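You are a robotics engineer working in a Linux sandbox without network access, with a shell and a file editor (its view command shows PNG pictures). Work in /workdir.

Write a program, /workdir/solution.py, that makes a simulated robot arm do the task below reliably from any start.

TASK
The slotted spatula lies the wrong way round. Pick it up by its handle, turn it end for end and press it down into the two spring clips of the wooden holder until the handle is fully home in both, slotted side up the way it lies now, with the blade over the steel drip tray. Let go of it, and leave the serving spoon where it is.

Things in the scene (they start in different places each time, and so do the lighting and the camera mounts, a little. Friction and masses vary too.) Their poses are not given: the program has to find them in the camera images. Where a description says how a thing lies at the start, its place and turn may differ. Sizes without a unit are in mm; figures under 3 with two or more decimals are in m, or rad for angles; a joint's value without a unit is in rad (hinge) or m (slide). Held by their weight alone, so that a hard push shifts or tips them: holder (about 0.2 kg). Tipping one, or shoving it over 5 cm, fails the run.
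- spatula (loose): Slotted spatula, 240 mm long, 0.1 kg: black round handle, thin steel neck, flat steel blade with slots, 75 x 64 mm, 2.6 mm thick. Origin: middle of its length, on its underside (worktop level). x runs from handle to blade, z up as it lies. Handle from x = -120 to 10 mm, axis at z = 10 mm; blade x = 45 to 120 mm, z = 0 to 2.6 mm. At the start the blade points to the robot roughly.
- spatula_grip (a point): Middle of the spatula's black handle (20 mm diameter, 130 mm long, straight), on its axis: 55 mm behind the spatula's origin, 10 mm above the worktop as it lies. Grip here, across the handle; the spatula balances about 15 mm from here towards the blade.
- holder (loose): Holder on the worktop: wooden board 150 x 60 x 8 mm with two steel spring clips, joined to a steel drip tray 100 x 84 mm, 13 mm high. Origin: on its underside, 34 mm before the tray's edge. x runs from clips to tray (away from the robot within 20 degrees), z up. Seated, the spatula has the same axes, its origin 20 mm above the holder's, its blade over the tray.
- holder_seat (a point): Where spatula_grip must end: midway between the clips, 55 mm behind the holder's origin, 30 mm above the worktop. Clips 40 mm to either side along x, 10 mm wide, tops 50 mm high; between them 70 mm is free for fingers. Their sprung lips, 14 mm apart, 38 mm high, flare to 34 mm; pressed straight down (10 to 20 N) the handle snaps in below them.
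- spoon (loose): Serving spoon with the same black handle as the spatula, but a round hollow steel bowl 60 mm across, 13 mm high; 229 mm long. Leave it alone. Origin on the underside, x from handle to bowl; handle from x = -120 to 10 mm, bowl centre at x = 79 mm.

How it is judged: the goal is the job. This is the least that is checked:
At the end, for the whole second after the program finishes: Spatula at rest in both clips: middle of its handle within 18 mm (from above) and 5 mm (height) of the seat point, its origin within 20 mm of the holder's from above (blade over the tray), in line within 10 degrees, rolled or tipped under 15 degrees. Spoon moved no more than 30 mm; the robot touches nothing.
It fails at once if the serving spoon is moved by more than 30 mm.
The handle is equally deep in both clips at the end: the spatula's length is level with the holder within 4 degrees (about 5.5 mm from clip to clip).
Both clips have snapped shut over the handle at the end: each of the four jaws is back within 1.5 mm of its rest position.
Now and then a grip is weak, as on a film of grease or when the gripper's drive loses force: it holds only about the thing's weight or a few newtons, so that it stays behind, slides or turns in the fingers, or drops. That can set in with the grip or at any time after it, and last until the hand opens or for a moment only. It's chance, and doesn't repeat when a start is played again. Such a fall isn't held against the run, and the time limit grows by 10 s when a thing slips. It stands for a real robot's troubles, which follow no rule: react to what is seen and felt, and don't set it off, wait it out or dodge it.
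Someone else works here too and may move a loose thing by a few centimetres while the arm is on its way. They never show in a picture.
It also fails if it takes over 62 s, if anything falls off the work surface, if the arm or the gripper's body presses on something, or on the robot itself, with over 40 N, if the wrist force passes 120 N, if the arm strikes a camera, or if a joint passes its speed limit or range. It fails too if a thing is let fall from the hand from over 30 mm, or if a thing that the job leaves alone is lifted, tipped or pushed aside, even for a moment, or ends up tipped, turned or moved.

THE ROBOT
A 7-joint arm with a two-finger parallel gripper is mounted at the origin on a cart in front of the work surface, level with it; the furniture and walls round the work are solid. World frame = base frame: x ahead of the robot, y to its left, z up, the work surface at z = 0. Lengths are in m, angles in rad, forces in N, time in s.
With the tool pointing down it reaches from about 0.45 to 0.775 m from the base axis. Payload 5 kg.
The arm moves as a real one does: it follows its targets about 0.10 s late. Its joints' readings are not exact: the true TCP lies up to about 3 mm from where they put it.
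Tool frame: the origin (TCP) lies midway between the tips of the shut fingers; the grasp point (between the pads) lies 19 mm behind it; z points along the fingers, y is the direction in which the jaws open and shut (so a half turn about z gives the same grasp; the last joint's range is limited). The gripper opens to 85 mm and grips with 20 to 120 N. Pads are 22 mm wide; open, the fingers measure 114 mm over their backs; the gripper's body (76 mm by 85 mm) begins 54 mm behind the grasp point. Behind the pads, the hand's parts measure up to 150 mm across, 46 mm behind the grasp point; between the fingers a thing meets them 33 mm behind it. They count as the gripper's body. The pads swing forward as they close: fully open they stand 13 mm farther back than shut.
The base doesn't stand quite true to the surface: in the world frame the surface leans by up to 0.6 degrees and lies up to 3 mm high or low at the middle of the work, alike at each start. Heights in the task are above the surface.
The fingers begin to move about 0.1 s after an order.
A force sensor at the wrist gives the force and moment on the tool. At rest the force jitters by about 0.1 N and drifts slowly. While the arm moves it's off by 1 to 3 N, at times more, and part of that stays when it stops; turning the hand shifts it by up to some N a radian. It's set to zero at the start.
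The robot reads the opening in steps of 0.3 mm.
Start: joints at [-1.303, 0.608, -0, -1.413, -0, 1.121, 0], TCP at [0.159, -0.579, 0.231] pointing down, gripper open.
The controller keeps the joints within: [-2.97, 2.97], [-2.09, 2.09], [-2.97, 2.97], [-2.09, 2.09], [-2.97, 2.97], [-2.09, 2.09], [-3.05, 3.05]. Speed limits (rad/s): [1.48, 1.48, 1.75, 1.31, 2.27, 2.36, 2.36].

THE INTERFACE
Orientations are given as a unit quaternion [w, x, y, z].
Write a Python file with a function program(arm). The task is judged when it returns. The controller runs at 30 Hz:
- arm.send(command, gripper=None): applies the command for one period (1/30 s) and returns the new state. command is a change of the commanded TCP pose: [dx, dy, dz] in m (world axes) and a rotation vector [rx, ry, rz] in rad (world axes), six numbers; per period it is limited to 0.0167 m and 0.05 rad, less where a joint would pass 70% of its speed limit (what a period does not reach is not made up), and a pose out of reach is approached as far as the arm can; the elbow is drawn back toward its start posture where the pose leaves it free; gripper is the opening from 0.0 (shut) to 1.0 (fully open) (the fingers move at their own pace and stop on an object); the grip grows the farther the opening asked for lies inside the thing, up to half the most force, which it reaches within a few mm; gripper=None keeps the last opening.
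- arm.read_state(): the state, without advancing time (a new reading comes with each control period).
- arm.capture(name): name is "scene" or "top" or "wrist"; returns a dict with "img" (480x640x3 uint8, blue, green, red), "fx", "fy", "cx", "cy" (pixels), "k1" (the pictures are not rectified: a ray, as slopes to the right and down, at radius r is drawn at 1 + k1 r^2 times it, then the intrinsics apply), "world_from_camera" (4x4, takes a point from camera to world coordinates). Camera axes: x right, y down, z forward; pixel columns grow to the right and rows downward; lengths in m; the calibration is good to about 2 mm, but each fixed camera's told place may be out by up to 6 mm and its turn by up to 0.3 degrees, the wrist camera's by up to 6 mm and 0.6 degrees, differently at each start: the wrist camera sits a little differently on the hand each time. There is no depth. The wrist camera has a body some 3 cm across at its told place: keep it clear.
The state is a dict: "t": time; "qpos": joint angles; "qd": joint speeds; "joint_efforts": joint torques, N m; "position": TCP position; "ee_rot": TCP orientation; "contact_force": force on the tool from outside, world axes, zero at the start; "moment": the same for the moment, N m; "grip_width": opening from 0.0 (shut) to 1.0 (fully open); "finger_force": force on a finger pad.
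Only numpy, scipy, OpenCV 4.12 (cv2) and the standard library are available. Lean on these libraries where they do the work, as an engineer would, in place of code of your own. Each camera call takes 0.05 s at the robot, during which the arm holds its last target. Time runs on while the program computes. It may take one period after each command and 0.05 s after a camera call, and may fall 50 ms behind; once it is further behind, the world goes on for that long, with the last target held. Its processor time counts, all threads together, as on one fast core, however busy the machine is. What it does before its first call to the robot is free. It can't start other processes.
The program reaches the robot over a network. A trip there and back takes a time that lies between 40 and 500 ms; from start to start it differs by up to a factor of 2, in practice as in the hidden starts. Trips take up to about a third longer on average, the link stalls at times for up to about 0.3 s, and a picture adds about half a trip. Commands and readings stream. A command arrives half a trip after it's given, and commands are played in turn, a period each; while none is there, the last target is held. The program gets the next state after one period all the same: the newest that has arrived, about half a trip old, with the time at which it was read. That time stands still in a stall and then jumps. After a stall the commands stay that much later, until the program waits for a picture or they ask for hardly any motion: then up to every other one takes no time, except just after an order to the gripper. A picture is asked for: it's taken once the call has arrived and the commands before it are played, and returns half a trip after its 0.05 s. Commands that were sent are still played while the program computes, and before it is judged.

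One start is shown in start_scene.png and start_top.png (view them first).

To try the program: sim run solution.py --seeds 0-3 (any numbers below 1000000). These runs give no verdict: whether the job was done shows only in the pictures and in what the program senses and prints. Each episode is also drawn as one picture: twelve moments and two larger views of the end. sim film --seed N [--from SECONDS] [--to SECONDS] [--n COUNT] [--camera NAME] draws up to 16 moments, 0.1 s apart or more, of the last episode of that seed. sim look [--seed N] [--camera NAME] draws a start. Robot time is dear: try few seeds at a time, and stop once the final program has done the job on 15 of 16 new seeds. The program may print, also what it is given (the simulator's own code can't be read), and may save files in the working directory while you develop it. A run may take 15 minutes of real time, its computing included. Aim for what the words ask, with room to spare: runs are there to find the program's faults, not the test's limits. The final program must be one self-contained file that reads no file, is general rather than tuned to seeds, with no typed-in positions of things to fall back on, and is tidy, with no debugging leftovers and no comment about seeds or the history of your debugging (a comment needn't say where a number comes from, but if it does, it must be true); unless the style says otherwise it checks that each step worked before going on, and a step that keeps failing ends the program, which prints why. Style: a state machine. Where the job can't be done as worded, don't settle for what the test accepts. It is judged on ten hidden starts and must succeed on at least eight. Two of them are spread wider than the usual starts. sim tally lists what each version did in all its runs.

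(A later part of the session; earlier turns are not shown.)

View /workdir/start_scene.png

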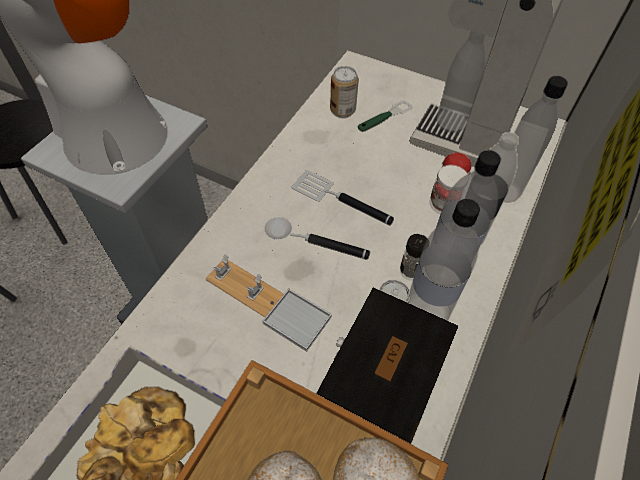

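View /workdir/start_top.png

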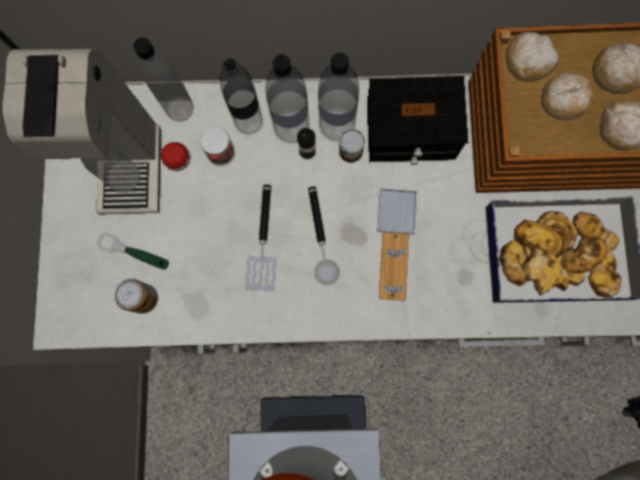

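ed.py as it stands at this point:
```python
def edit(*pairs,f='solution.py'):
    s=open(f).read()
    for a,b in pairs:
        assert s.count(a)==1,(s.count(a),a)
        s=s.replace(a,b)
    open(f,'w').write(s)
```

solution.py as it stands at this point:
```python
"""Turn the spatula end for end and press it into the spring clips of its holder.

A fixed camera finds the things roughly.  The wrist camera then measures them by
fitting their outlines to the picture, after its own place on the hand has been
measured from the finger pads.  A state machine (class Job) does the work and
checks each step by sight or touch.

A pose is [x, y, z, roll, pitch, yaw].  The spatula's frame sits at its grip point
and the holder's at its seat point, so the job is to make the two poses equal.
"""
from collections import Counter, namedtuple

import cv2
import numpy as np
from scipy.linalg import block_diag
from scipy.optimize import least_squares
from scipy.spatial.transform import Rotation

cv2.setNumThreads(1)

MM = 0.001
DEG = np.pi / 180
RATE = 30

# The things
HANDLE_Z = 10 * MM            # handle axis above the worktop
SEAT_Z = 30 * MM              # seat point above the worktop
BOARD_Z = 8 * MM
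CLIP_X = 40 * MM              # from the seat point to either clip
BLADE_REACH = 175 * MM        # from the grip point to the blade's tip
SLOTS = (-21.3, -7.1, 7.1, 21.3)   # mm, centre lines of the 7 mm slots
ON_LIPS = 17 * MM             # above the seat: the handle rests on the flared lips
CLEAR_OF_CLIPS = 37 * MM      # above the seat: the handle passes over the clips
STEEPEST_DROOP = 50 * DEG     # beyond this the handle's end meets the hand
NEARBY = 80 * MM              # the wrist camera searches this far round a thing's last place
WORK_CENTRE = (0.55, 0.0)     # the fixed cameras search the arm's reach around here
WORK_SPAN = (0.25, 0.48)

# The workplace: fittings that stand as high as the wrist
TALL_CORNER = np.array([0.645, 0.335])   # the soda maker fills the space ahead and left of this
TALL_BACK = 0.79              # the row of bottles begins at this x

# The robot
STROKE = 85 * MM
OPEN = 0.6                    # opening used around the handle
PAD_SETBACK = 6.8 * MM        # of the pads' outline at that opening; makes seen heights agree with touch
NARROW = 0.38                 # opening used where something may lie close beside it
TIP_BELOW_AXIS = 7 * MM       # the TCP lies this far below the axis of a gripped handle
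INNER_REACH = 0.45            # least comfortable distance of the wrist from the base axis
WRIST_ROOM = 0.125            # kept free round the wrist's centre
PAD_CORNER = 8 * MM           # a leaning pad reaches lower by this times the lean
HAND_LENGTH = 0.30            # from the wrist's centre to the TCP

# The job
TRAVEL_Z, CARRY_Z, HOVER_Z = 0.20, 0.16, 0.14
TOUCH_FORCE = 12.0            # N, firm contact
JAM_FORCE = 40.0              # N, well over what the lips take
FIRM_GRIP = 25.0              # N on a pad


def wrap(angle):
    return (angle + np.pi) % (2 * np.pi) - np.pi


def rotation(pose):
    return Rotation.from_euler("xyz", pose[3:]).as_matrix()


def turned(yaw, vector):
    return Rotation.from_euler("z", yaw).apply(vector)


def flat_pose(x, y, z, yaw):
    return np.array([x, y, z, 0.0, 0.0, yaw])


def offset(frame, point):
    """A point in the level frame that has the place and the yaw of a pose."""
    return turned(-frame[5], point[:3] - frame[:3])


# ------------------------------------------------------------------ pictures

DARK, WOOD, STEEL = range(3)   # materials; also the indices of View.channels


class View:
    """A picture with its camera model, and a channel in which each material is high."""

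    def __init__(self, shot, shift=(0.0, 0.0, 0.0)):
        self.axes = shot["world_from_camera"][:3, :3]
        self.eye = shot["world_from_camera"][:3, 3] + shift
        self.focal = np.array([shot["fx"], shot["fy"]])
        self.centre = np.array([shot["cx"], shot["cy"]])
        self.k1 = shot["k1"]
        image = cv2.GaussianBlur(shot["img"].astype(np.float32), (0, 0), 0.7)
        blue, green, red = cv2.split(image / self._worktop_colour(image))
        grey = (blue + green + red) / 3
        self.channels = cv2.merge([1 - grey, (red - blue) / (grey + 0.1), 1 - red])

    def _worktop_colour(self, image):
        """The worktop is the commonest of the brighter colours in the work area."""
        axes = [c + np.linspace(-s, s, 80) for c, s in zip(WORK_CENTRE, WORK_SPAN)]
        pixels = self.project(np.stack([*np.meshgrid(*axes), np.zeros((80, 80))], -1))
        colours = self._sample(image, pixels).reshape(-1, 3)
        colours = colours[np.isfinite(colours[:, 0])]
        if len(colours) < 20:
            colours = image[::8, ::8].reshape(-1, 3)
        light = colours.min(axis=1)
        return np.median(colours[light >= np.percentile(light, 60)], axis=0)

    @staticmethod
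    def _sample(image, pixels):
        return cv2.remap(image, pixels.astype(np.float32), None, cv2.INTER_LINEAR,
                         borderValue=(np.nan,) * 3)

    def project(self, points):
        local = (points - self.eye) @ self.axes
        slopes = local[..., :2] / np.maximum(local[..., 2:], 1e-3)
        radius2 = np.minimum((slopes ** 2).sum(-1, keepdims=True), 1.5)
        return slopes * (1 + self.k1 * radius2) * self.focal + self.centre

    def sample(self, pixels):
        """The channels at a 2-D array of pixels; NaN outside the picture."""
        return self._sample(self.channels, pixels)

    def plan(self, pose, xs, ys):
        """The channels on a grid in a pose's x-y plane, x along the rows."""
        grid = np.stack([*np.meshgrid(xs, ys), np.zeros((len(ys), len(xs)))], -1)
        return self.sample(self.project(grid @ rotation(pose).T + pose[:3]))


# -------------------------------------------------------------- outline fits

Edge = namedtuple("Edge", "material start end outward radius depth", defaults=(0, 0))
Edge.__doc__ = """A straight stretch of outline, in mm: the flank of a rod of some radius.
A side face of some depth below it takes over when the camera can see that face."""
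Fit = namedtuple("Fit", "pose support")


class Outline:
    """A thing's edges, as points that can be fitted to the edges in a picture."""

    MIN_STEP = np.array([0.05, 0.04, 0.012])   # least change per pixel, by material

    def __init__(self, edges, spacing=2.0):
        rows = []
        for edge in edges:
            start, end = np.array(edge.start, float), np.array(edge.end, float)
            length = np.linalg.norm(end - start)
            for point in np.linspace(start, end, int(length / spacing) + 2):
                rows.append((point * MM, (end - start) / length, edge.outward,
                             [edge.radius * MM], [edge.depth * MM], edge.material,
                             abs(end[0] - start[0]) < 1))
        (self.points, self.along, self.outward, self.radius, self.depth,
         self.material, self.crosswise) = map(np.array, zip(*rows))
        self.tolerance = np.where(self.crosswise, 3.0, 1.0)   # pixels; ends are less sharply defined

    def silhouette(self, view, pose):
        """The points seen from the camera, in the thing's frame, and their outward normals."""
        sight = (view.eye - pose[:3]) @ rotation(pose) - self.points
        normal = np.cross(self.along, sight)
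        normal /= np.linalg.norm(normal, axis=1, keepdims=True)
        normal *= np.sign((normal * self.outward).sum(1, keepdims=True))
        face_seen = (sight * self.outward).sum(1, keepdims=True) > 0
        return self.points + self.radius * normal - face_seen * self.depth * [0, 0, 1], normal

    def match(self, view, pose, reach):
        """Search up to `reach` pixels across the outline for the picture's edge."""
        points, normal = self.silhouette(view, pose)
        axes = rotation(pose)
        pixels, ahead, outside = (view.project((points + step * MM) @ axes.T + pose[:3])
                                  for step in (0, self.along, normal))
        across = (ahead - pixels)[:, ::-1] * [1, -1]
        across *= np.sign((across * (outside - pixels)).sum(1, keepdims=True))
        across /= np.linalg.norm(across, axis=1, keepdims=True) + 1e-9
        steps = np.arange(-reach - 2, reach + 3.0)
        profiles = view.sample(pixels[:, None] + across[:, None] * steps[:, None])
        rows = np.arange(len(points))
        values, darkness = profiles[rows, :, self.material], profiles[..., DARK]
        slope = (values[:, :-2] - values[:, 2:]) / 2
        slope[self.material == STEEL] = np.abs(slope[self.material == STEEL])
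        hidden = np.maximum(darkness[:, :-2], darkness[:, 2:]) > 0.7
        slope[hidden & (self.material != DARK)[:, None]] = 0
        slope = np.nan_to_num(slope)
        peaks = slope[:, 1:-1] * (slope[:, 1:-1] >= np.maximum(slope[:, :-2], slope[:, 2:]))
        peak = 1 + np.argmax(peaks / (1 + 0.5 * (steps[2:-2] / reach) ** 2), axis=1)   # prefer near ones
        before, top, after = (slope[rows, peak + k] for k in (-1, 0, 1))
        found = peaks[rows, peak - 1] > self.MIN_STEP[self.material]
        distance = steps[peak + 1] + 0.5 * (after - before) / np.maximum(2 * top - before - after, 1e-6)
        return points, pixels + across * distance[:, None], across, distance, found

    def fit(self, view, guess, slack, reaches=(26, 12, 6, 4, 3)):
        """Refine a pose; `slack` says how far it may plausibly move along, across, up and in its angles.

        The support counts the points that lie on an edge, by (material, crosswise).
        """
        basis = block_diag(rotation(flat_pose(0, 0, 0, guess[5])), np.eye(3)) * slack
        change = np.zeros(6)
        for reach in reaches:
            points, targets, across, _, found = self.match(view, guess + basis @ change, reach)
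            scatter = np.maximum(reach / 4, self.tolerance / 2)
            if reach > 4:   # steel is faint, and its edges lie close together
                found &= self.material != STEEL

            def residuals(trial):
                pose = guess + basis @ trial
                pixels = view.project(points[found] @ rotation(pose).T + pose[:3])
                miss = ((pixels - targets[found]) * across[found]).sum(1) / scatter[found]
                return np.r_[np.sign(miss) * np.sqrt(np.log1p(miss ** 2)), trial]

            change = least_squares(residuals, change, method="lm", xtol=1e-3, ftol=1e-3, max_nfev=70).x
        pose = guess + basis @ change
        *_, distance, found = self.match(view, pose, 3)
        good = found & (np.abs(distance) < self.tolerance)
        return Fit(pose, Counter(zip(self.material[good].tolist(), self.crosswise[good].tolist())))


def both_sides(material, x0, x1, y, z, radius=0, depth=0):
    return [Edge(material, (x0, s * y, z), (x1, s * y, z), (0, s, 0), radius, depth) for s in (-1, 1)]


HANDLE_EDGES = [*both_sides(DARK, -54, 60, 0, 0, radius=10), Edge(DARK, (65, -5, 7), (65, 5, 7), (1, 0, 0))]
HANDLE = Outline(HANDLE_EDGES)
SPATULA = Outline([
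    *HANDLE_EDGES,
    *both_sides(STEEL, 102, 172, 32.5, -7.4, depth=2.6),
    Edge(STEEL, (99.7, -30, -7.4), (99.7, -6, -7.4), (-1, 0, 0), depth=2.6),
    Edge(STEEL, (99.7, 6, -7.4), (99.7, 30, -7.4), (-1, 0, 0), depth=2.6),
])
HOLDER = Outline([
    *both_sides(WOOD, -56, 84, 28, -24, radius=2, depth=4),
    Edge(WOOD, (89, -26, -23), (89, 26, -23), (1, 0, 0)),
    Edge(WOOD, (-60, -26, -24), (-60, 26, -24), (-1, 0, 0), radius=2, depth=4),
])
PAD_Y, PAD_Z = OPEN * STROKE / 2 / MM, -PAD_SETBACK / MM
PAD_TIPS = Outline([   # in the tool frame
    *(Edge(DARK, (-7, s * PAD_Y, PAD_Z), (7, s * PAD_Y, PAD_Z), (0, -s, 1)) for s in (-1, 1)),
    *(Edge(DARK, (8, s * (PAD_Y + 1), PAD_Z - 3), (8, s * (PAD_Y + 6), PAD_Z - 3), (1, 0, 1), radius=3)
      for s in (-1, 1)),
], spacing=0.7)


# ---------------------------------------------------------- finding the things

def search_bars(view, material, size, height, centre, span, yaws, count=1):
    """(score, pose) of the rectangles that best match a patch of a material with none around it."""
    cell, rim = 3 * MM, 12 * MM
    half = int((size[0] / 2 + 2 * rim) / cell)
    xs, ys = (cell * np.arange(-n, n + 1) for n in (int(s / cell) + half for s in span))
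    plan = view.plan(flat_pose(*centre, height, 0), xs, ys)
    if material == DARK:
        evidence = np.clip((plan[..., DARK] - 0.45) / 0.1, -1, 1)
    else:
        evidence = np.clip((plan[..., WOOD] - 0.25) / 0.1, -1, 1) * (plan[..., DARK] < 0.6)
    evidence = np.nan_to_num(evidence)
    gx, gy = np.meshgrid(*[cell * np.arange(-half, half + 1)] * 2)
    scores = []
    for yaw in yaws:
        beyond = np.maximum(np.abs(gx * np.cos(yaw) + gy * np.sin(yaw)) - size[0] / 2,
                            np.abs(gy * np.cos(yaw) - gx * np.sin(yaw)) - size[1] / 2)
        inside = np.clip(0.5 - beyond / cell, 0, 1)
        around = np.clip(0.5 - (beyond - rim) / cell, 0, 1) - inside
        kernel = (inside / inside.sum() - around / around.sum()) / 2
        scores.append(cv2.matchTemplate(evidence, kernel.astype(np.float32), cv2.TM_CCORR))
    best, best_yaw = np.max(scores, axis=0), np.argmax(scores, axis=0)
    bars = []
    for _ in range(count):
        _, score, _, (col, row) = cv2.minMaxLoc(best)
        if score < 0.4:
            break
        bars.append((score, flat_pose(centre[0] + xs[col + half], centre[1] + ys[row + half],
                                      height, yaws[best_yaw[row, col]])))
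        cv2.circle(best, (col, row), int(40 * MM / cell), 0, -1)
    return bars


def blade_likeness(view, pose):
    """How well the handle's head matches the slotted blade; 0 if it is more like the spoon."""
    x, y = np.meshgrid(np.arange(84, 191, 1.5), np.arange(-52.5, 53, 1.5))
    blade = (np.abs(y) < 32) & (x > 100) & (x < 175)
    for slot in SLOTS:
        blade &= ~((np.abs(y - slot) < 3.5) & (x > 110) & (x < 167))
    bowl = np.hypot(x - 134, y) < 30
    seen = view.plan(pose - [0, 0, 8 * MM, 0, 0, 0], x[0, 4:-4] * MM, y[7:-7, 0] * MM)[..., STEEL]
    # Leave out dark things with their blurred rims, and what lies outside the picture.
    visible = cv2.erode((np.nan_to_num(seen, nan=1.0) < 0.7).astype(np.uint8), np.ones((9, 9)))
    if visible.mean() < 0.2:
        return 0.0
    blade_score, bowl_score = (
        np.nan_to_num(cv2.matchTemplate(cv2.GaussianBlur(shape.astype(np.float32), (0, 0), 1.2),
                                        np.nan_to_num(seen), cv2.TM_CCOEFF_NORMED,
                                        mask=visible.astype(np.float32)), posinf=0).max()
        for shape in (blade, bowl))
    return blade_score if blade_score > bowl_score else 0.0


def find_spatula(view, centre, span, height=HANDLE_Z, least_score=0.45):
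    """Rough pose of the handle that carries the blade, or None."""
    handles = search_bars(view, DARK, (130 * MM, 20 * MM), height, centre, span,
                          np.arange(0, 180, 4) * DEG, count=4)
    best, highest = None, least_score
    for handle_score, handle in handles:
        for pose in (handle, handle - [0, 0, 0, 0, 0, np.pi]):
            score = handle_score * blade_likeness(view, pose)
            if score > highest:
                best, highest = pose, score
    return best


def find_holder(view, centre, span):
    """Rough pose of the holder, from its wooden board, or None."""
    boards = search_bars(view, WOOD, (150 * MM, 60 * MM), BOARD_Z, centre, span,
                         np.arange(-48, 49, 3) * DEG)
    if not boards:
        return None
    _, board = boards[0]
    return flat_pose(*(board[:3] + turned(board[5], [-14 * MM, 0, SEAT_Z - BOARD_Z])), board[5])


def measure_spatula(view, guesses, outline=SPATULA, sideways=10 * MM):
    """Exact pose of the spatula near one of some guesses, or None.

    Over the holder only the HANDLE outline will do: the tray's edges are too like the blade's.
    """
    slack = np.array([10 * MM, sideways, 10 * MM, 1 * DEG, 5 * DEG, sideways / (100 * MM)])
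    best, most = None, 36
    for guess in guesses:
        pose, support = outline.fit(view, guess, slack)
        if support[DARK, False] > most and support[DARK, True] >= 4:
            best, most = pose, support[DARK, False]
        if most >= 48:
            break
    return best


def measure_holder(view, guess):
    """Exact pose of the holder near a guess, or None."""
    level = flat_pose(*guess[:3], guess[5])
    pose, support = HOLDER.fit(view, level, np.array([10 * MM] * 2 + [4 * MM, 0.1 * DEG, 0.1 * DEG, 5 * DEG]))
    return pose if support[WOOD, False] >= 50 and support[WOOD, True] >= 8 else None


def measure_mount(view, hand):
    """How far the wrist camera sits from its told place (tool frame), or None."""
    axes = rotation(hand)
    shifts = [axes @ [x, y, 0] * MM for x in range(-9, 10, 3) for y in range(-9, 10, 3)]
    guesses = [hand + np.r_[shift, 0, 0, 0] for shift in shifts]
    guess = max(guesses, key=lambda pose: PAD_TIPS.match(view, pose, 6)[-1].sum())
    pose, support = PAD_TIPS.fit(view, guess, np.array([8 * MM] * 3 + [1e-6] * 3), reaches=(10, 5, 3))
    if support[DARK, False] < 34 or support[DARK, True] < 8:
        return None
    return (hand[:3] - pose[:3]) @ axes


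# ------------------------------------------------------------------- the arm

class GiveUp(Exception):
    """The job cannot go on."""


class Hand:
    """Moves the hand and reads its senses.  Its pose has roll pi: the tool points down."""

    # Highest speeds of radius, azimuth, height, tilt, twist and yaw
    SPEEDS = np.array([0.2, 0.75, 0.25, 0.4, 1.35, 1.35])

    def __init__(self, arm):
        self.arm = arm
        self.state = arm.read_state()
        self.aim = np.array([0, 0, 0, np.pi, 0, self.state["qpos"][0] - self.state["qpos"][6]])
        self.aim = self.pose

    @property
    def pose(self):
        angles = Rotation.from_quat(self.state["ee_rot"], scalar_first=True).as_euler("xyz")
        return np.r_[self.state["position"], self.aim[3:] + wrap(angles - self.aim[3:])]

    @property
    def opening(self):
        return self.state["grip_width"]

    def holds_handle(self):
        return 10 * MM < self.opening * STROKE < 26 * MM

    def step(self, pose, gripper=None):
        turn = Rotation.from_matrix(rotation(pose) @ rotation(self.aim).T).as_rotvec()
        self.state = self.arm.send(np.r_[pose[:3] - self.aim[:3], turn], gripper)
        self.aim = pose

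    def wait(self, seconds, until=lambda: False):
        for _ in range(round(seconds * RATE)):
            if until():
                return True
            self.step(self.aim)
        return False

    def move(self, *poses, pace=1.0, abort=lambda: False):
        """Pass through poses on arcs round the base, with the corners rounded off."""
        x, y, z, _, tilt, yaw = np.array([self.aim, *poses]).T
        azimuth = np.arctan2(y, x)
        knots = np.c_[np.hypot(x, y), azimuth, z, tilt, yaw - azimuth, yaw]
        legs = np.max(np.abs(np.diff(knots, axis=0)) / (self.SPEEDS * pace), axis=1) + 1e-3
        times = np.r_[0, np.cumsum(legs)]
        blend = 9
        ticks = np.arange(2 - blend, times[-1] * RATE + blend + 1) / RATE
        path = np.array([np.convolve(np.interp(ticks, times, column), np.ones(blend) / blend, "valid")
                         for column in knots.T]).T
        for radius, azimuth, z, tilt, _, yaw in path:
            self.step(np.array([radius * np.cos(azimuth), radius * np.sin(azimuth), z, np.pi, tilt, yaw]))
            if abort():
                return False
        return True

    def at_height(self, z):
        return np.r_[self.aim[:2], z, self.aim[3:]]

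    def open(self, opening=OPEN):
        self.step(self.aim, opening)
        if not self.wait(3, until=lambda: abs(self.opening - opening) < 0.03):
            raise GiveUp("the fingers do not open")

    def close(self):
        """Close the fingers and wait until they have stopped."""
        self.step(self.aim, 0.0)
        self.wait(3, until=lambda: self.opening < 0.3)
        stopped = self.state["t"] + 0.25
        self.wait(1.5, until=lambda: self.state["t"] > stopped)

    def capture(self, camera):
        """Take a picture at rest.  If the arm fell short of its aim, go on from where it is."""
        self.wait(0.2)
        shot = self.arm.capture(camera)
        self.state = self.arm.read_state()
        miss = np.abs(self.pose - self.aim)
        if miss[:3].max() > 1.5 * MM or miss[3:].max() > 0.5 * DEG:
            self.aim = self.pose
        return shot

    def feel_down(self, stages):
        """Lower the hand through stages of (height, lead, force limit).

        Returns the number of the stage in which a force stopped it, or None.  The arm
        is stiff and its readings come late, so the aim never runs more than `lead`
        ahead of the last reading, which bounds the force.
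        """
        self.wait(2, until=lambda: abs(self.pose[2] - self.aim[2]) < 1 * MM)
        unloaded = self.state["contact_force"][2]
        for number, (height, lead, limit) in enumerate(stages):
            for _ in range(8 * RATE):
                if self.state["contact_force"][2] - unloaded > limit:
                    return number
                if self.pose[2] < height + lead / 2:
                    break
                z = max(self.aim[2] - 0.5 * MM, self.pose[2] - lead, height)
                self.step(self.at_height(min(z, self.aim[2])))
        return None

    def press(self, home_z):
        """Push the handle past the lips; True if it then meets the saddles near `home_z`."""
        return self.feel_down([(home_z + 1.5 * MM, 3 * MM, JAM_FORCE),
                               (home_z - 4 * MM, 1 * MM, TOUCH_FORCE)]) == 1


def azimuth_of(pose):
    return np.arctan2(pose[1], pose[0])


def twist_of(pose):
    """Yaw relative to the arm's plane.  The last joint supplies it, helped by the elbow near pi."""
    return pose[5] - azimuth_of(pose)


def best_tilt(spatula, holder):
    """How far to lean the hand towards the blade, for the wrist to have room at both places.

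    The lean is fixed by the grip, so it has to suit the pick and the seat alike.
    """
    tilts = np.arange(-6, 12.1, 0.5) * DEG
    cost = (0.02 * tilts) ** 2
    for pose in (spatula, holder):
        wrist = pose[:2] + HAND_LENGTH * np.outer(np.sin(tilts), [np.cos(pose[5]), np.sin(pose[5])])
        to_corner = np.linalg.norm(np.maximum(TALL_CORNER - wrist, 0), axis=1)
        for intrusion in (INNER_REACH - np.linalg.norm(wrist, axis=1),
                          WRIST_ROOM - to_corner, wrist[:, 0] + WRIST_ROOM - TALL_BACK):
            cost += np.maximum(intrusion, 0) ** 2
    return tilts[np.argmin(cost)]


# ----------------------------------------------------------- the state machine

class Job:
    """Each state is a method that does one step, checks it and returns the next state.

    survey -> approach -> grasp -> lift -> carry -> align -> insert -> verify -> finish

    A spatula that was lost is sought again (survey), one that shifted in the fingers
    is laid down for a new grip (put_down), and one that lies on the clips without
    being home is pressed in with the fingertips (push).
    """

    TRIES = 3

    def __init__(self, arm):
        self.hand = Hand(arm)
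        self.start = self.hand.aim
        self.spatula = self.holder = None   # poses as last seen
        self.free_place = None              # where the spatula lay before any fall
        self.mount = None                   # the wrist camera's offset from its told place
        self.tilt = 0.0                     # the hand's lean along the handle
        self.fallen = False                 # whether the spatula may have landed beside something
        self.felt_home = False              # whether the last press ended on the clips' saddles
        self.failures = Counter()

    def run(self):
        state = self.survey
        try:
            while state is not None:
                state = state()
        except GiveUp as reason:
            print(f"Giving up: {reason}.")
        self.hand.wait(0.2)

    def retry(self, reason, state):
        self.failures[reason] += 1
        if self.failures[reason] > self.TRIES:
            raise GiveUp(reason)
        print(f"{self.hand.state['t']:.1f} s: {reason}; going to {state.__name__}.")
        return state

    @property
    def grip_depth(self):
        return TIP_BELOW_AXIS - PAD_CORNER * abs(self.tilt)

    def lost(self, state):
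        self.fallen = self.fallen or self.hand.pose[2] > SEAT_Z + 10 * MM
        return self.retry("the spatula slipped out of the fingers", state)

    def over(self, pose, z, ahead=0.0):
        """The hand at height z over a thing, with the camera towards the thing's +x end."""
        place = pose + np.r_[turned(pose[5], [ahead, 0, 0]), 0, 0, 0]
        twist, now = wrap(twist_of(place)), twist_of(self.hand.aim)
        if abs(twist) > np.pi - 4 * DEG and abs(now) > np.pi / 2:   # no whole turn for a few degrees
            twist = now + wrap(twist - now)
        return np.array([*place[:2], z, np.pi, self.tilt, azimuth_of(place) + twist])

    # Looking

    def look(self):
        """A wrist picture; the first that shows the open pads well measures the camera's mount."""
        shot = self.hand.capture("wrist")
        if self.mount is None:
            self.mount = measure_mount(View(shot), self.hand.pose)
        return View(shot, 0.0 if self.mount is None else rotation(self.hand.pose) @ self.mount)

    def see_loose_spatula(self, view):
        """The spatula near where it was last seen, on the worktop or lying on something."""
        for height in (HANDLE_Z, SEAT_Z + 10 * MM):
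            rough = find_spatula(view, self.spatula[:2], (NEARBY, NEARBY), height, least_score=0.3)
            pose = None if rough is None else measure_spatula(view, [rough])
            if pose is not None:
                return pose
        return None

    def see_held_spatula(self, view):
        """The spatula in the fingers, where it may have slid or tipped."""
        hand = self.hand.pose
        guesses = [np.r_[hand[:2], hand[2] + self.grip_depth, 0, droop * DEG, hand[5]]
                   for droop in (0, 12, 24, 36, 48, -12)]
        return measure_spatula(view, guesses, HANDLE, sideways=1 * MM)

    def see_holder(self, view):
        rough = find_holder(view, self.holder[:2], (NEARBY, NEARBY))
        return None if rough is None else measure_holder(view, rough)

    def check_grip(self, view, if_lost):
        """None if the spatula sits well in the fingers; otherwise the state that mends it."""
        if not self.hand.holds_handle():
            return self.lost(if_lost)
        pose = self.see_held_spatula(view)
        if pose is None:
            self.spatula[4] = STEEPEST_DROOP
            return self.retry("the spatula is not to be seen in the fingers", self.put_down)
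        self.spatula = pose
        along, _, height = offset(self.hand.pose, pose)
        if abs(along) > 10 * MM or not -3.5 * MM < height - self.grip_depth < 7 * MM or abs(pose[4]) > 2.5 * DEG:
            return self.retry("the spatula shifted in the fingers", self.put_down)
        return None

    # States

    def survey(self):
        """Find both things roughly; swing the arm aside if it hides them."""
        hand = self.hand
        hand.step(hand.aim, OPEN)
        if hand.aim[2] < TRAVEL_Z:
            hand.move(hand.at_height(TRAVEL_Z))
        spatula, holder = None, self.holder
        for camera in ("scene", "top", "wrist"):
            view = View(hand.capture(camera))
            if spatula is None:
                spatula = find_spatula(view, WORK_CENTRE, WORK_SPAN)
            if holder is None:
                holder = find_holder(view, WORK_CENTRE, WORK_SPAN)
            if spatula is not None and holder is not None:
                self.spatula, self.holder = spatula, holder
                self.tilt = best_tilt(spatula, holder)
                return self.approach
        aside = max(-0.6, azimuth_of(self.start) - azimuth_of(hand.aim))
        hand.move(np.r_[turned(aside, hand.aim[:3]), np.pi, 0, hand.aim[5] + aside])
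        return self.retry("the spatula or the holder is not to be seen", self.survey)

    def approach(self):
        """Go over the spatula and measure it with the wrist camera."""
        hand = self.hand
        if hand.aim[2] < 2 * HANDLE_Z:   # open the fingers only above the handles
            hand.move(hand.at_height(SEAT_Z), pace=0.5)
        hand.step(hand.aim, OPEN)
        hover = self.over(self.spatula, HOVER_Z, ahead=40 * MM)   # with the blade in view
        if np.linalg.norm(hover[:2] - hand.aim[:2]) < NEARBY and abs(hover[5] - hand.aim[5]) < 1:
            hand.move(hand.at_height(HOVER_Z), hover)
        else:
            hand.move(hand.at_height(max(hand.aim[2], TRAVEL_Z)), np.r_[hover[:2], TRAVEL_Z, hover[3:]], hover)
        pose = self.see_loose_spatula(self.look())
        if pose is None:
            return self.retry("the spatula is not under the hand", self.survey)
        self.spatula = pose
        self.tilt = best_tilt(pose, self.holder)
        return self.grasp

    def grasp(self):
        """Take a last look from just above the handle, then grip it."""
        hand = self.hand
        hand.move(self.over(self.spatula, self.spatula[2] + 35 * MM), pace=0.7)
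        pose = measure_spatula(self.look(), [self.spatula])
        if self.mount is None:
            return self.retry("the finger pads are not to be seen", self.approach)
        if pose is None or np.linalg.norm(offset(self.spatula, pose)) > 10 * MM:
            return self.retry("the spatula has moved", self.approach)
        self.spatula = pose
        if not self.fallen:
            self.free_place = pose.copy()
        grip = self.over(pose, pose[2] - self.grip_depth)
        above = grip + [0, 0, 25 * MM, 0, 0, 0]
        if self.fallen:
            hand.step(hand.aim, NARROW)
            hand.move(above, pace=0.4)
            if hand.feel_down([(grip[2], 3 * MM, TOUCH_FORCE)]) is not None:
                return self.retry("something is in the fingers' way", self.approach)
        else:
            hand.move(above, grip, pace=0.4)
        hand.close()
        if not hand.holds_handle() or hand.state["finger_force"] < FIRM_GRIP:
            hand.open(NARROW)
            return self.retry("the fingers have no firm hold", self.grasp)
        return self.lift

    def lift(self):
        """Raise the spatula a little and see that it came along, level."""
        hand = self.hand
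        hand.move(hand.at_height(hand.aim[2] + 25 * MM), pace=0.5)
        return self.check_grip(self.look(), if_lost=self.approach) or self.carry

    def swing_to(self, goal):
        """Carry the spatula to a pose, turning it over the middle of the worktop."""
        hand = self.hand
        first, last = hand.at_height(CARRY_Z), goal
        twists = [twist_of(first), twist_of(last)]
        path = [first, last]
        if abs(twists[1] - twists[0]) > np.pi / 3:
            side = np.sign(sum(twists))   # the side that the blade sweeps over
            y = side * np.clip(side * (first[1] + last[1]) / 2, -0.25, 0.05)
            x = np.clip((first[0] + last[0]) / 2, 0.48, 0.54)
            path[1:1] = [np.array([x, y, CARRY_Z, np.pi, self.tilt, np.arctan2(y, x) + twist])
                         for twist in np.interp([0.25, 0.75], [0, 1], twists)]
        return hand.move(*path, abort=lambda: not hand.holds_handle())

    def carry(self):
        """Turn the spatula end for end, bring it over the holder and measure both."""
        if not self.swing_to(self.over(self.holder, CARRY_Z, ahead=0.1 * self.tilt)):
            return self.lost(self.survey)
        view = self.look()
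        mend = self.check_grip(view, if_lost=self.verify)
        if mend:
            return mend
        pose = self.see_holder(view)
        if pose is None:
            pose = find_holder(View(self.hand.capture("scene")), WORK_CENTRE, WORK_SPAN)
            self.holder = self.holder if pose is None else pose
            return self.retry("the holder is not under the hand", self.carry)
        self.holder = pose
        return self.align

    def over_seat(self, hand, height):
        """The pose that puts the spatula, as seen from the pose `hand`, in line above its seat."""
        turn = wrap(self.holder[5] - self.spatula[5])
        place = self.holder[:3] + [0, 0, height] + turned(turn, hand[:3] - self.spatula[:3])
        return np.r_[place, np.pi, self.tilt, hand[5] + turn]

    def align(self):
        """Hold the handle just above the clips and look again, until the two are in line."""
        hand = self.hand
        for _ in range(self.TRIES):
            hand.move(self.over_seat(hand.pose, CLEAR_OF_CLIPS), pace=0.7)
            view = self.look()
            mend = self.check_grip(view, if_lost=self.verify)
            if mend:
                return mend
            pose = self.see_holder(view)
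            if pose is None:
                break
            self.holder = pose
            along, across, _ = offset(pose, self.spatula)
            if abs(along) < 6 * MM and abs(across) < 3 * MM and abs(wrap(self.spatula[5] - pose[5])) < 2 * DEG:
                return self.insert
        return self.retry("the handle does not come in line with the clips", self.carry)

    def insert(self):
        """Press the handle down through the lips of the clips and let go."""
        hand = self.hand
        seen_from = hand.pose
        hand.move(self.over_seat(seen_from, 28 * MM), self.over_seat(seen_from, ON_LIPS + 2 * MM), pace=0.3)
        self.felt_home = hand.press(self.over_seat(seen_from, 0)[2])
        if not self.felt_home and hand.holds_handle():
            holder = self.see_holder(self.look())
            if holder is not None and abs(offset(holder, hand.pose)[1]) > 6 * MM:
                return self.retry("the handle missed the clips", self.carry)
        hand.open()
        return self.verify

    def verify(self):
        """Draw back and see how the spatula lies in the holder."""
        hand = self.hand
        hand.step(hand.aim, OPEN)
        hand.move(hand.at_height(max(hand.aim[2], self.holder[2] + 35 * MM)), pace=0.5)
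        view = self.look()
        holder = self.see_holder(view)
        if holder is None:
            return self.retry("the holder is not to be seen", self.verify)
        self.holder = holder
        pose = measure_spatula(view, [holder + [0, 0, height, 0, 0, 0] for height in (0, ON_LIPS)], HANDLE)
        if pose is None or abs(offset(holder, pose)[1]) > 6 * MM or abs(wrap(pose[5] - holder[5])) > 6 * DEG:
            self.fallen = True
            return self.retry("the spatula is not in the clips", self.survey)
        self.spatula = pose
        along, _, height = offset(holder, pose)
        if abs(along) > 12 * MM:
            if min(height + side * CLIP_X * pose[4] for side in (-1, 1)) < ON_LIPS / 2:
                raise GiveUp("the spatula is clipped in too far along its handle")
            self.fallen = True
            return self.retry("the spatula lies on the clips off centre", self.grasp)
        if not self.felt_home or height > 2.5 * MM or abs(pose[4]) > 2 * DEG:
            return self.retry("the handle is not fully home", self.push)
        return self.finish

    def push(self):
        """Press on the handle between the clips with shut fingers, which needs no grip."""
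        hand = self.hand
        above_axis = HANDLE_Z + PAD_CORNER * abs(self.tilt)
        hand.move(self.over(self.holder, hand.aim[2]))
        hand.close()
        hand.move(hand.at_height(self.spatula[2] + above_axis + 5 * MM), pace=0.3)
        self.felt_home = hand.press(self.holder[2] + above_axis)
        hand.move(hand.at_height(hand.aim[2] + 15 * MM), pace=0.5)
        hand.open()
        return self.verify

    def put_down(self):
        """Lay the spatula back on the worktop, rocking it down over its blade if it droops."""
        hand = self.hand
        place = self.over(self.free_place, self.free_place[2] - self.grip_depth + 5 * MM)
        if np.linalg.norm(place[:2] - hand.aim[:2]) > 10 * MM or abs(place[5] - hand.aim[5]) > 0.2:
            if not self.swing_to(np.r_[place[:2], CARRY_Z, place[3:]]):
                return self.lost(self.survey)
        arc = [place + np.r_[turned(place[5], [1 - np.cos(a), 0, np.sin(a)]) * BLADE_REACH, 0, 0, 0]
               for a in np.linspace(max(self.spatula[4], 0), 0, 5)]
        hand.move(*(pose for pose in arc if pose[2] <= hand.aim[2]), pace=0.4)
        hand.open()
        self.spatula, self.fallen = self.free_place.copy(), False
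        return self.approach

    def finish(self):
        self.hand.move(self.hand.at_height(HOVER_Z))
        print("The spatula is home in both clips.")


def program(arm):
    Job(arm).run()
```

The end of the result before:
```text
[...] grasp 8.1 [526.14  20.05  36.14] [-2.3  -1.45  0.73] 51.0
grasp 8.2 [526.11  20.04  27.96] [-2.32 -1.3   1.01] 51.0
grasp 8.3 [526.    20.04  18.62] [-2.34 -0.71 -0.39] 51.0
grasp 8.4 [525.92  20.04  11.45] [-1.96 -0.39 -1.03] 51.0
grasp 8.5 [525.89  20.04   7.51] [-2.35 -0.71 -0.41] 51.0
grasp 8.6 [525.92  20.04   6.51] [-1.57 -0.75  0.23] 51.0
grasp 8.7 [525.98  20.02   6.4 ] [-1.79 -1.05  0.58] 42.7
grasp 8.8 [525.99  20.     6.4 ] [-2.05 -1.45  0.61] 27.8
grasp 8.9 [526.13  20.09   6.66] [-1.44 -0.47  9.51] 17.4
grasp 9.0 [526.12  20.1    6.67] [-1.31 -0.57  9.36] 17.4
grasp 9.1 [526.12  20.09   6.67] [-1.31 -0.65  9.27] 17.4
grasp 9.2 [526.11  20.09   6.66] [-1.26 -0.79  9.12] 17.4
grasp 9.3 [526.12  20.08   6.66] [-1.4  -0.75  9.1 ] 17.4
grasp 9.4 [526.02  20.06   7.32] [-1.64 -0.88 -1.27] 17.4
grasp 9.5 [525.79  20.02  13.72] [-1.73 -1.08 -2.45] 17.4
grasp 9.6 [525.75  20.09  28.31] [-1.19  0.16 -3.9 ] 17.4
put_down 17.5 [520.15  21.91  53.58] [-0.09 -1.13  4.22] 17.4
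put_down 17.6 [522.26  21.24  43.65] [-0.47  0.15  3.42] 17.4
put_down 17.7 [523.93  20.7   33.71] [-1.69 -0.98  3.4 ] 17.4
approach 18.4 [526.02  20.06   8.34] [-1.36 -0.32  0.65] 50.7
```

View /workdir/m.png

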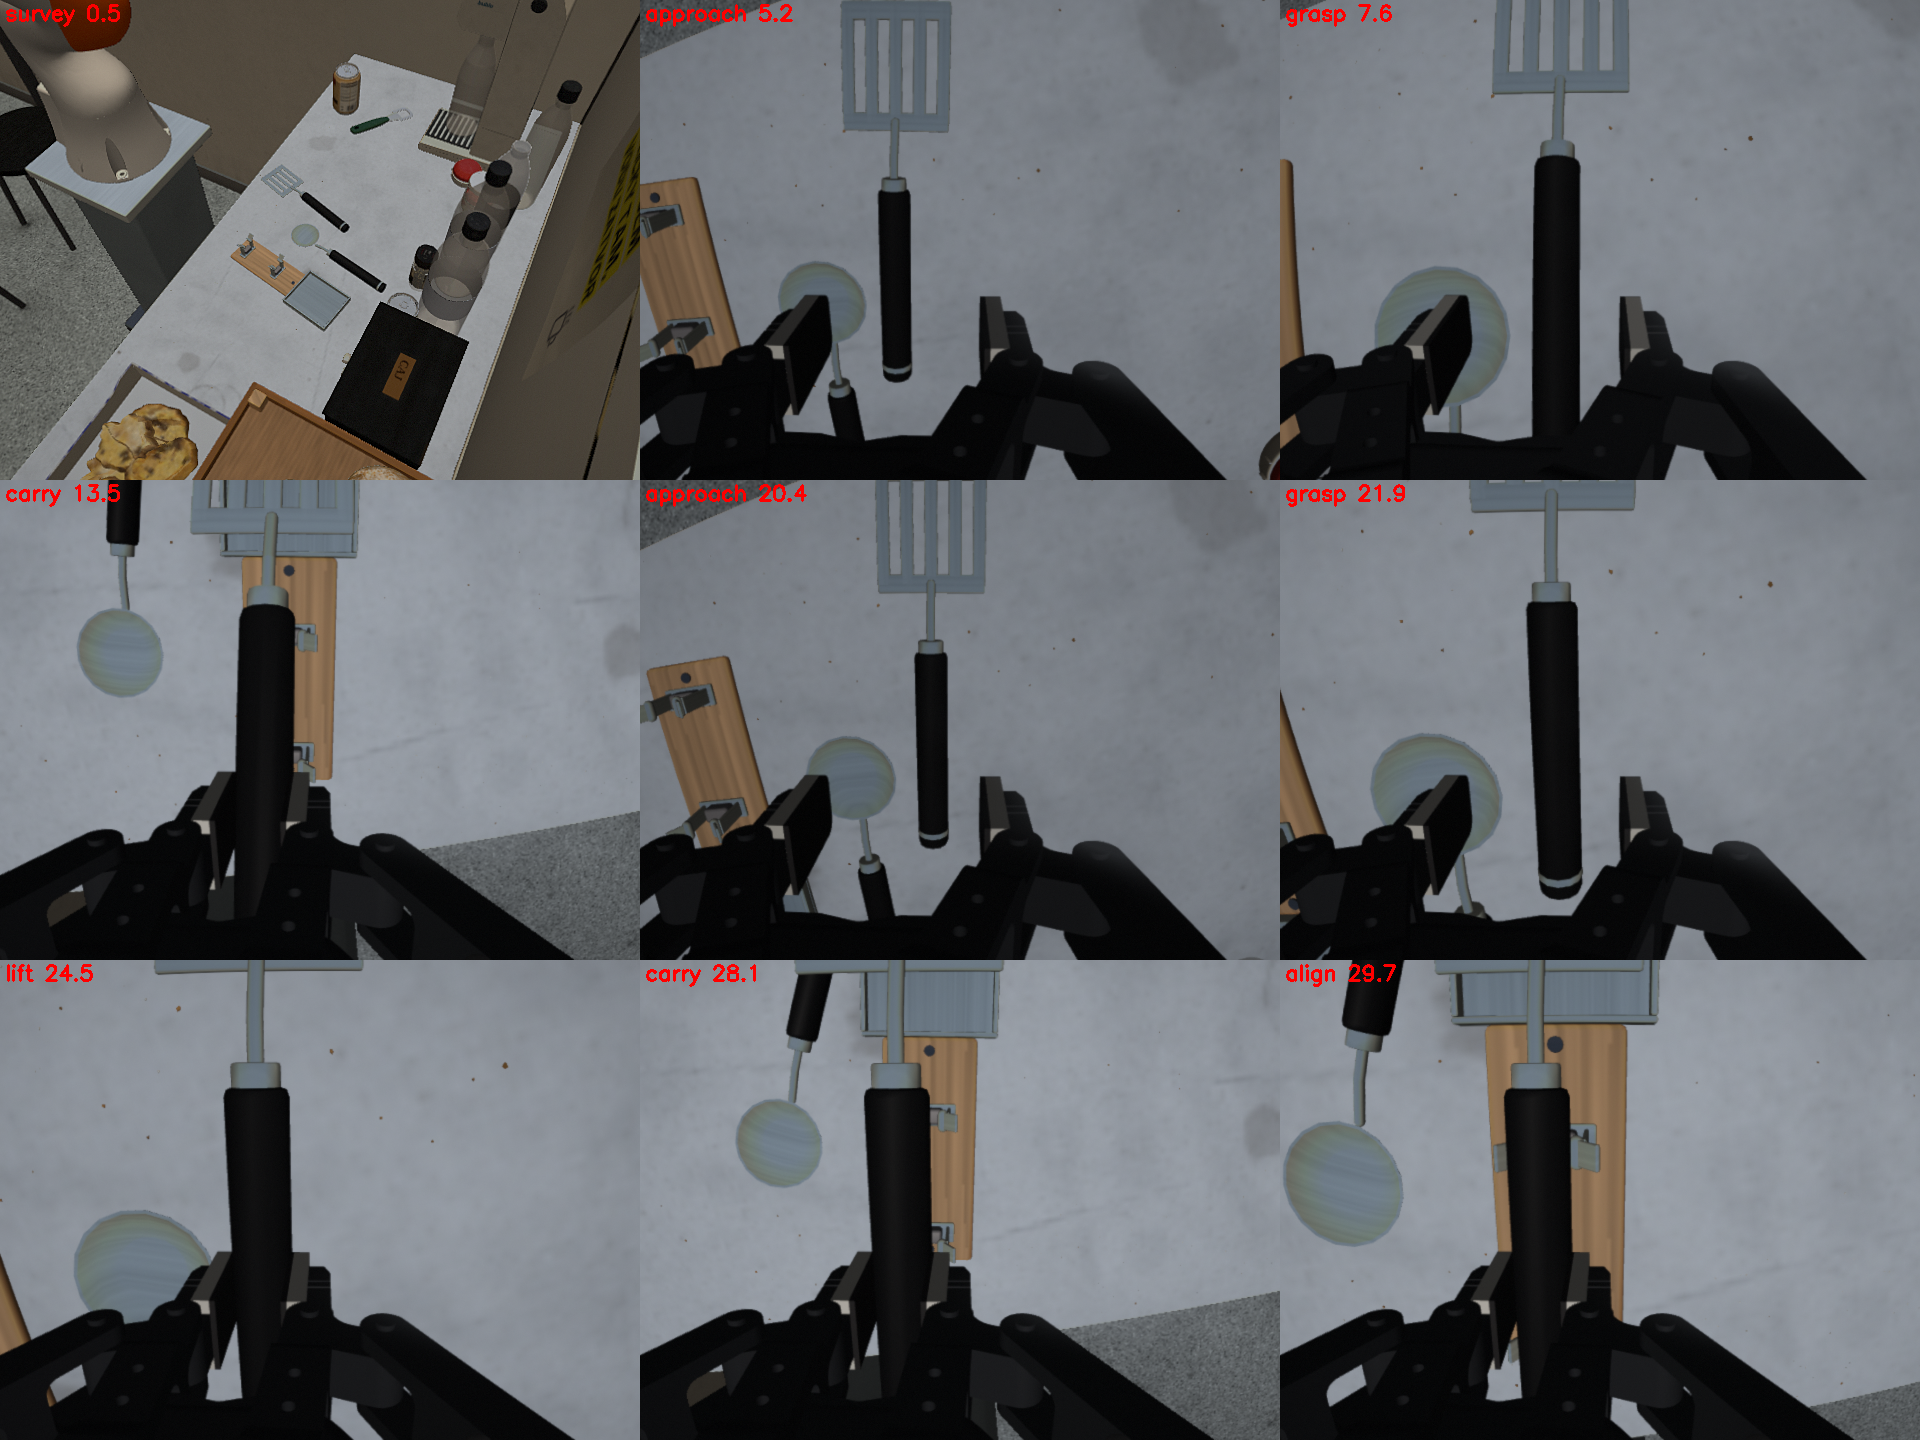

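```bash
cd /workdir; python3 - <<'E'
from ed import edit
edit(
("NARROW = 0.38  ","NARROW = 0.33  "),
("TIP_BELOW_AXIS = 7","PAD_WIDTH, PAD_THICKNESS = 22 * MM, 8 * MM\nTIP_BELOW_AXIS = 7"),
("HANDLE_Z = 10 * MM            # handle axis above the worktop","HANDLE_SIZE = (130 * MM, 20 * MM)\nHANDLE_Z = 10 * MM            # handle axis above the worktop"),
("BLADE_REACH = 175","BOWL_X, BOWL_RADIUS = 134 * MM, 30 * MM   # the spoon's bowl, from the middle of its handle\nBLADE_REACH = 175"),
("FIRM_GRIP = 25.0              # N on a pad\n","FIRM_GRIP = 25.0              # N on a pad\nOFF_CENTRE = 12 * MM          # a grip this far from the handle's middle still suits the holder\n"),
('''HANDLE_EDGES = [*both_sides(DARK, -54, 60, 0, 0, radius=10), Edge(DARK, (65, -5, 7), (65, 5, 7), (1, 0, 0))]
''','''FLANK_EDGES = both_sides(DARK, -54, 60, 0, 0, radius=10)
HANDLE_EDGES = [*FLANK_EDGES, Edge(DARK, (65, -5, 7), (65, 5, 7), (1, 0, 0))]
FLANKS = Outline(FLANK_EDGES, spacing=4.0)
'''),
('''    handles = search_bars(view, DARK, (130 * MM, 20 * MM), height, centre, span,
                          np.arange(0, 180, 4) * DEG, count=4)
    best, highest = None, least_score
    for handle_score, handle in handles:
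''','''    best, highest = None, least_score
    for handle_score, handle in find_handles(view, centre, span, height):
'''),
('''def find_spatula(''','''def find_handles(view, centre, span, height):
    return search_bars(view, DARK, HANDLE_SIZE, height, centre, span, np.arange(0, 180, 4) * DEG, count=5)


def find_spatula('''),
('''# ------------------------------------------------------------------- the arm
''','''def find_neighbours(view, spatula, holder):
    """Footprints (pose, half length, half width, radius) of what lies round the spatula.

    The spatula's own handle shows how far the fixed camera is out, which is taken off.
    """
    slack = np.array([1 * MM, 3 * MM, 1e-6, 1e-6, 1e-6, 3 * DEG])
    handles = [FLANKS.fit(view, pose, slack, reaches=(4, 3)).pose
               for score, pose in find_handles(view, spatula[:2], (0.2, 0.2), HANDLE_Z) if score > 0.6]
    own = [pose for pose in handles
           if abs(offset(spatula, pose)[1]) < 20 * MM and abs(np.sin(pose[5] - spatula[5])) < 0.15]
    error = np.zeros(6)
    if own and np.linalg.norm(own[0][:2] - spatula[:2]) < 25 * MM:
        error[:2] = own[0][:2] - spatula[:2]

    def along(pose, x):
        return pose - error + np.r_[turned(pose[5], [x, 0, 0]), 0, 0, 0]

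    footprints = []
    for pose in handles:
        if not any(pose is mine for mine in own):   # the bowl is faint, so allow for it at both ends
            footprints += [(along(pose, 0), BOWL_X, 0, HANDLE_SIZE[1] / 2),
                           (along(pose, BOWL_X), 0, 0, BOWL_RADIUS), (along(pose, -BOWL_X), 0, 0, BOWL_RADIUS)]
    rough = find_holder(view, holder[:2], (NEARBY, NEARBY))
    if rough is not None:
        exact = measure_holder(view, rough)
        pose = rough if exact is None else exact
        footprints += [(along(pose, 14 * MM), 75 * MM, 30 * MM, 0), (along(pose, 139 * MM), 50 * MM, 42 * MM, 0)]
    return footprints


def finger_room(spatula, footprints, grip_x, opening):
    """Least distance from the open fingertips, set across the handle at grip_x, to any footprint."""
    inner = opening * STROKE / 2
    tips = [[grip_x + x, side * y, 0] for x in np.linspace(-PAD_WIDTH / 2, PAD_WIDTH / 2, 5)
            for y in (inner, inner + PAD_THICKNESS) for side in (-1, 1)]
    tips = spatula[:3] + turned(spatula[5], tips)
    room = np.inf
    for pose, half_length, half_width, radius in footprints:
        beyond = np.abs(turned(-pose[5], tips - pose[:3])[:, :2]) - [half_length, half_width]
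        room = min(room, np.linalg.norm(np.maximum(beyond, 0), axis=1).min() - radius)
    return room


def plan_grip(spatula, footprints):
    """(grip_x, opening) as near the handle's middle as leaves the fingers room, or None."""
    if finger_room(spatula, footprints, 0, OPEN) > 12 * MM:
        return 0.0, OPEN
    near, far = np.array([0, 6, 12, -6, -12]) * MM, np.array([25, -25, 38, -38, 50, -50]) * MM
    for margin, places in ((8 * MM, near), (4 * MM, near), (5 * MM, far), (1 * MM, [*near, *far])):
        for grip_x in places:
            if finger_room(spatula, footprints, grip_x, NARROW) > margin:
                return grip_x, NARROW
    return None


# ------------------------------------------------------------------- the arm
'''),
("# where the spatula lay before any fall","# a pose of the spatula on the worktop with room round it\n        self.grip_x, self.opening = 0.0, OPEN   # where and how wide the fingers take the handle"),
('''                self.tilt = best_tilt(spatula, holder)
''','''                self.tilt = best_tilt(spatula, holder)
                if self.free_place is None:
                    self.free_place = spatula.copy()
'''),
('''        self.tilt = best_tilt(pose, self.holder)
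        return self.grasp
''','''        self.tilt = best_tilt(pose, self.holder)
        plan = plan_grip(pose, find_neighbours(View(hand.capture("scene")), pose, self.holder))
        if plan is None:
            return self.retry("there is no room for the fingers", self.approach)
        self.grip_x, self.opening = plan
        return self.grasp
'''),
("Go over the spatula and measure it with the wrist camera.","Go over the spatula, measure it and choose a grip that touches nothing else."),
('''        if not self.fallen:
            self.free_place = pose.copy()
        grip = self.over(pose, pose[2] - self.grip_depth)
''','''        if not self.fallen:
            self.free_place[2] = pose[2]
            if abs(self.grip_x) <= OFF_CENTRE:
                self.free_place = pose.copy()
        grip = self.over(pose, pose[2] - self.grip_depth, ahead=self.grip_x)
'''),
('''        if self.fallen:
            hand.step(hand.aim, NARROW)
''','''        hand.step(hand.aim, self.opening)
        if self.fallen or self.opening == NARROW:
'''),
('''        return self.check_grip(self.look(), if_lost=self.approach) or''','''        if abs(self.grip_x) > OFF_CENTRE:
            return self.retry("the handle's middle was hemmed in", self.put_down)
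        return self.check_grip(self.look(), if_lost=self.approach) or'''),
("np.r_[hand[:2], hand[2] + self.grip_depth, 0, droop * DEG, hand[5]]\n                   for droop","np.r_[place, 0, droop * DEG, hand[5]] for droop"),
("        guesses = [np.r_[place","        place = hand[:3] + turned(hand[5], [-self.grip_x, 0, self.grip_depth])\n        guesses = [np.r_[place"),
("if abs(along) > 10 * MM or not","if abs(along) > OFF_CENTRE + 3 * MM or not"),
("self.free_place[2] - self.grip_depth + 5 * MM)","self.free_place[2] - self.grip_depth + 5 * MM, ahead=self.grip_x)"),
('''        hand.open()
        self.spatula, self.fallen''','''        hand.open(NARROW)
        self.spatula, self.fallen'''),
('''off centre", self.grasp)''','''off centre", self.approach)'''),
)
s=open('harness.txt').read()
s=s.replace("""                    if n=='survey'""","""                    if n=='approach': msg+=f" grip={job.grip_x*1e3:.0f},{job.opening}"
                    if n=='survey'""")
s+='''
_pg=plan_grip
def plan_grip(s,f):
    print('   room',len(f),[round(finger_room(s,f,x*MM,NARROW)*1e3,1) for x in(-12,0,12,25,38)]); return _pg(s,f)
'''
open('harness.txt','w').write(s)
E
cat solution.py harness.txt > dev.py; for s in 122 107 111; do sim run dev.py --seeds $s | cut -c1-200; done; sim tally | tail -2
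```

```text
seed 122: ran (37.98 s, 1.44 s of it while the program computed)
  peaks (forces smoothed over 0.04 s; joint_speed as a share of its limit): {'wrist_N': 36.7, 'joint_speed': 0.52}; upsets: ['spatula was moved 25 mm at 4.1 s']
  printed:
      0.5 survey   w=51.3 ff=0 sp=[529.  45.  10.   0.   0. 164.] q7=0.00 ho=[ 476.2 -126.8   30.     0.     0.    -9. ] tilt=0.0
       room 5 [np.float64(-3.6), np.float64(-3.7), np.float64(-1.6), np.float64(5.5), np.float64(15.2)]
      5.9 approach w=51.0 ff=0 sp=[526.1  20.1   8.1  -0.4  -1.  162.2] q7=-2.46 grip=25,0.33 mount=[ 2.1 -1.5 -5.6]
     11.8 grasp    w=17.6 ff=58 sp=[525.6  20.5  10.8  -0.6  -0.1 162.4] q7=-2.69
    12.3 s: the handle's middle was hemmed in; going to put_down.
     12.3 lift     w=17.6 ff=59 inhand=[-25.1  -0.   -5.5] [-0.6 -0.1 -0. ]
     15.4 put_down w=27.6 ff=0
       room 5 [np.float64(21.9), np.float64(21.9), np.float64(23.5), np.float64(28.0), np.float64(34.8)]
     18.1 approach w=51.0 ff=0 sp=[529.3  45.2  10.5  -0.3   0.1 164.2] q7=-2.74 grip=0,0.33 mount=[ 2.1 -1.5 -5.6]
     23.8 grasp    w=17.6 ff=58 sp=[528.8  45.3  10.7  -0.6   0.  164.2] q7=-2.78
     24.8 lift     w=17.6 ff=59 inhand=[-0.1  0.3  6.4] [ 0.   0.  -0.2]
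     28.5 carry    w=17.6 ff=59 inhand=[-0.3  0.3  6.6] [ 0.   0.4 -0.2] ho=[ 476.6 -123.6   30.3  -10. ]
     30.0 align    w=17.6 ff=59 inhand=[-0.3  0.3  6.8] [ 0.   0.3 -0.2] ho=[ 476.2 -123.5   30.1  -10. ] rel=[ 0.3 -0.1 37.4] [ 0.   0.3 -0. ]
       press True end above -0.2 21.1:-2 19.1:-1 19.0:-1 18.4:-1 16.5:-0 15.8:6 14.6:10 13.3:10 12.4:10 11.1:9 10.0:7 8.8:5 7.6:4 6.4:1 5.1:-1 4.0:-2 2.6:-2 1.6:-2 1.5:-2 0.9:-2 0.5:-2 0.2:-1 -0.2:12
     34.3 insert   w=49.4 ff=0
     35.6 verify   w=51.0 ff=0 ho=[ 476.4 -123.3   30.3   -9.9] rel=[ 0.1 -0.1 -0.4] [ 0.  -0.3 -0.1]
    The spatula is home in both clips.
     36.3 finish   w=51.0 ff=0
    saved 24
seed 122 drawn, picture: /workdir/pics/film_25_122.png
1 run
seed 107: ran (25.44 s, 1.06 s of it while the program computed)
  peaks (forces smoothed over 0.04 s; joint_speed as a share of its limit): {'wrist_N': 38.07, 'joint_speed': 0.56}
  printed:
      0.5 survey   w=51.0 ff=0 sp=[ 652.  -33.   10.    0.    0. -180.] q7=-0.00 ho=[ 458.2 -149.2   30.     0.     0.     9. ] tilt=0.0
       room 5 [np.float64(27.0), np.float64(18.0), np.float64(14.3), np.float64(14.5), np.float64(14.7)]
      5.1 approach w=51.0 ff=0 sp=[ 651.1  -28.6   10.4   -0.1   -0.5 -177.5] q7=2.97 grip=0,0.33 mount=[ 0.6 -2.  -4.1]
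     10.8 grasp    w=17.6 ff=59 sp=[ 651.   -28.8   10.8   -0.2   -0.1 -177.5] q7=2.94
     11.8 lift     w=17.6 ff=59 inhand=[-0.1  0.4  6.2] [ 0.  -0.3 -0. ]
     15.8 carry    w=17.6 ff=59 inhand=[-0.2  0.4  6.4] [ 0.  -0.1  0.1] ho=[ 456.9 -138.3   31.2    8.8]
     17.3 align    w=17.6 ff=59 inhand=[-0.2  0.4  6.3] [ 0.  -0.5  0. ] ho=[ 456.3 -139.    30.4    8.7] rel=[ 0.7  0.7 37.7] [ 0.  -0.5  0. ]
       press True end above -1.1 23.5:-0 19.6:-1 19.0:0 18.8:0 17.2:-0 16.0:1 15.1:6 13.5:11 12.7:11 11.3:11 10.2:10 9.0:8 7.8:6 6.5:4 5.2:2 4.0:-1 2.7:4 1.7:-1 1.5:-1 0.9:-1 0.5:-1 0.1:-0 -0.5:-0 -0.
     21.8 insert   w=50.2 ff=0
     23.1 verify   w=51.0 ff=0 ho=[ 456.2 -138.7   30.2    9. ] rel=[ 0.3 -0.1 -0.4] [ 0.  -0.6 -0.1]
    The spatula is home in both clips.
     23.8 finish   w=51.0 ff=0
    saved 25
seed 107 drawn, picture: /workdir/pics/film_26_107.png
1 run
seed 111: ran (22.0 s, 0.92 s of it while the program computed)
  peaks (forces smoothed over 0.04 s; joint_speed as a share of its limit): {'wrist_N': 35.87, 'joint_speed': 0.56}
  printed:
      0.5 survey   w=51.3 ff=0 sp=[ 610.   81.   10.    0.    0. -160.] q7=0.00 ho=[ 461.1 -175.5   30.     0.     0.     6. ] tilt=0.0
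       room 5 [np.float64(103.2), np.float64(99.9), np.float64(96.6), np.float64(93.1), np.float64(89.5)]
      4.8 approach w=51.0 ff=0 sp=[ 613.1   79.7   11.7   -0.2    0.3 -158.5] q7=2.85 grip=0,0.6 mount=[ 2.4 -1.6 -1.7]
      7.8 grasp    w=17.6 ff=59 sp=[ 612.9   79.1   11.5   -0.4    0.1 -158.6] q7=2.85
      8.9 lift     w=17.6 ff=59 inhand=[-0.3  0.4  6.1] [ 0.  -0.1  0.1]
     12.8 carry    w=17.6 ff=59 inhand=[-0.4  0.4  6.4] [0.  0.3 0.2] ho=[ 465.9 -172.9   30.8    6.2]
     14.2 align    w=17.6 ff=59 inhand=[-0.3  0.4  6.2] [ 0.  -0.3  0.1] ho=[ 465.1 -173.3   30.8    6.2] rel=[ 0.9  0.4 36.8] [ 0.  -0.3 -0.1]
       press True end above -1.0 21.1:-0 19.1:0 19.0:1 17.9:1 16.2:1 15.3:6 13.8:11 12.8:12 11.4:11 10.3:10 9.0:8 7.7:6 6.4:4 5.0:1 3.7:-1 2.3:-1 1.5:-1 1.3:-0 0.6:-1 0.3:-1 -0.3:-1 -0.6:-0 -1.0:14
     18.4 insert   w=49.4 ff=0
     19.6 verify   w=51.0 ff=0 ho=[ 465.1 -173.3   30.4    6.4] rel=[ 0.3 -0.1  0.1] [ 0.  -0.6 -0.1]
    The spatula is home in both clips.
     20.3 finish   w=51.0 ff=0
    saved 26
seed 111 drawn, picture: /workdir/pics/film_27_111.png
1 run
version 15, dev.py: 3 runs, on seeds 107,111,122; peak wrist force 38 N, highest fall 1 mm, largest shift of a thing to be left alone 0 mm
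The program as it stands hasn't run.
```

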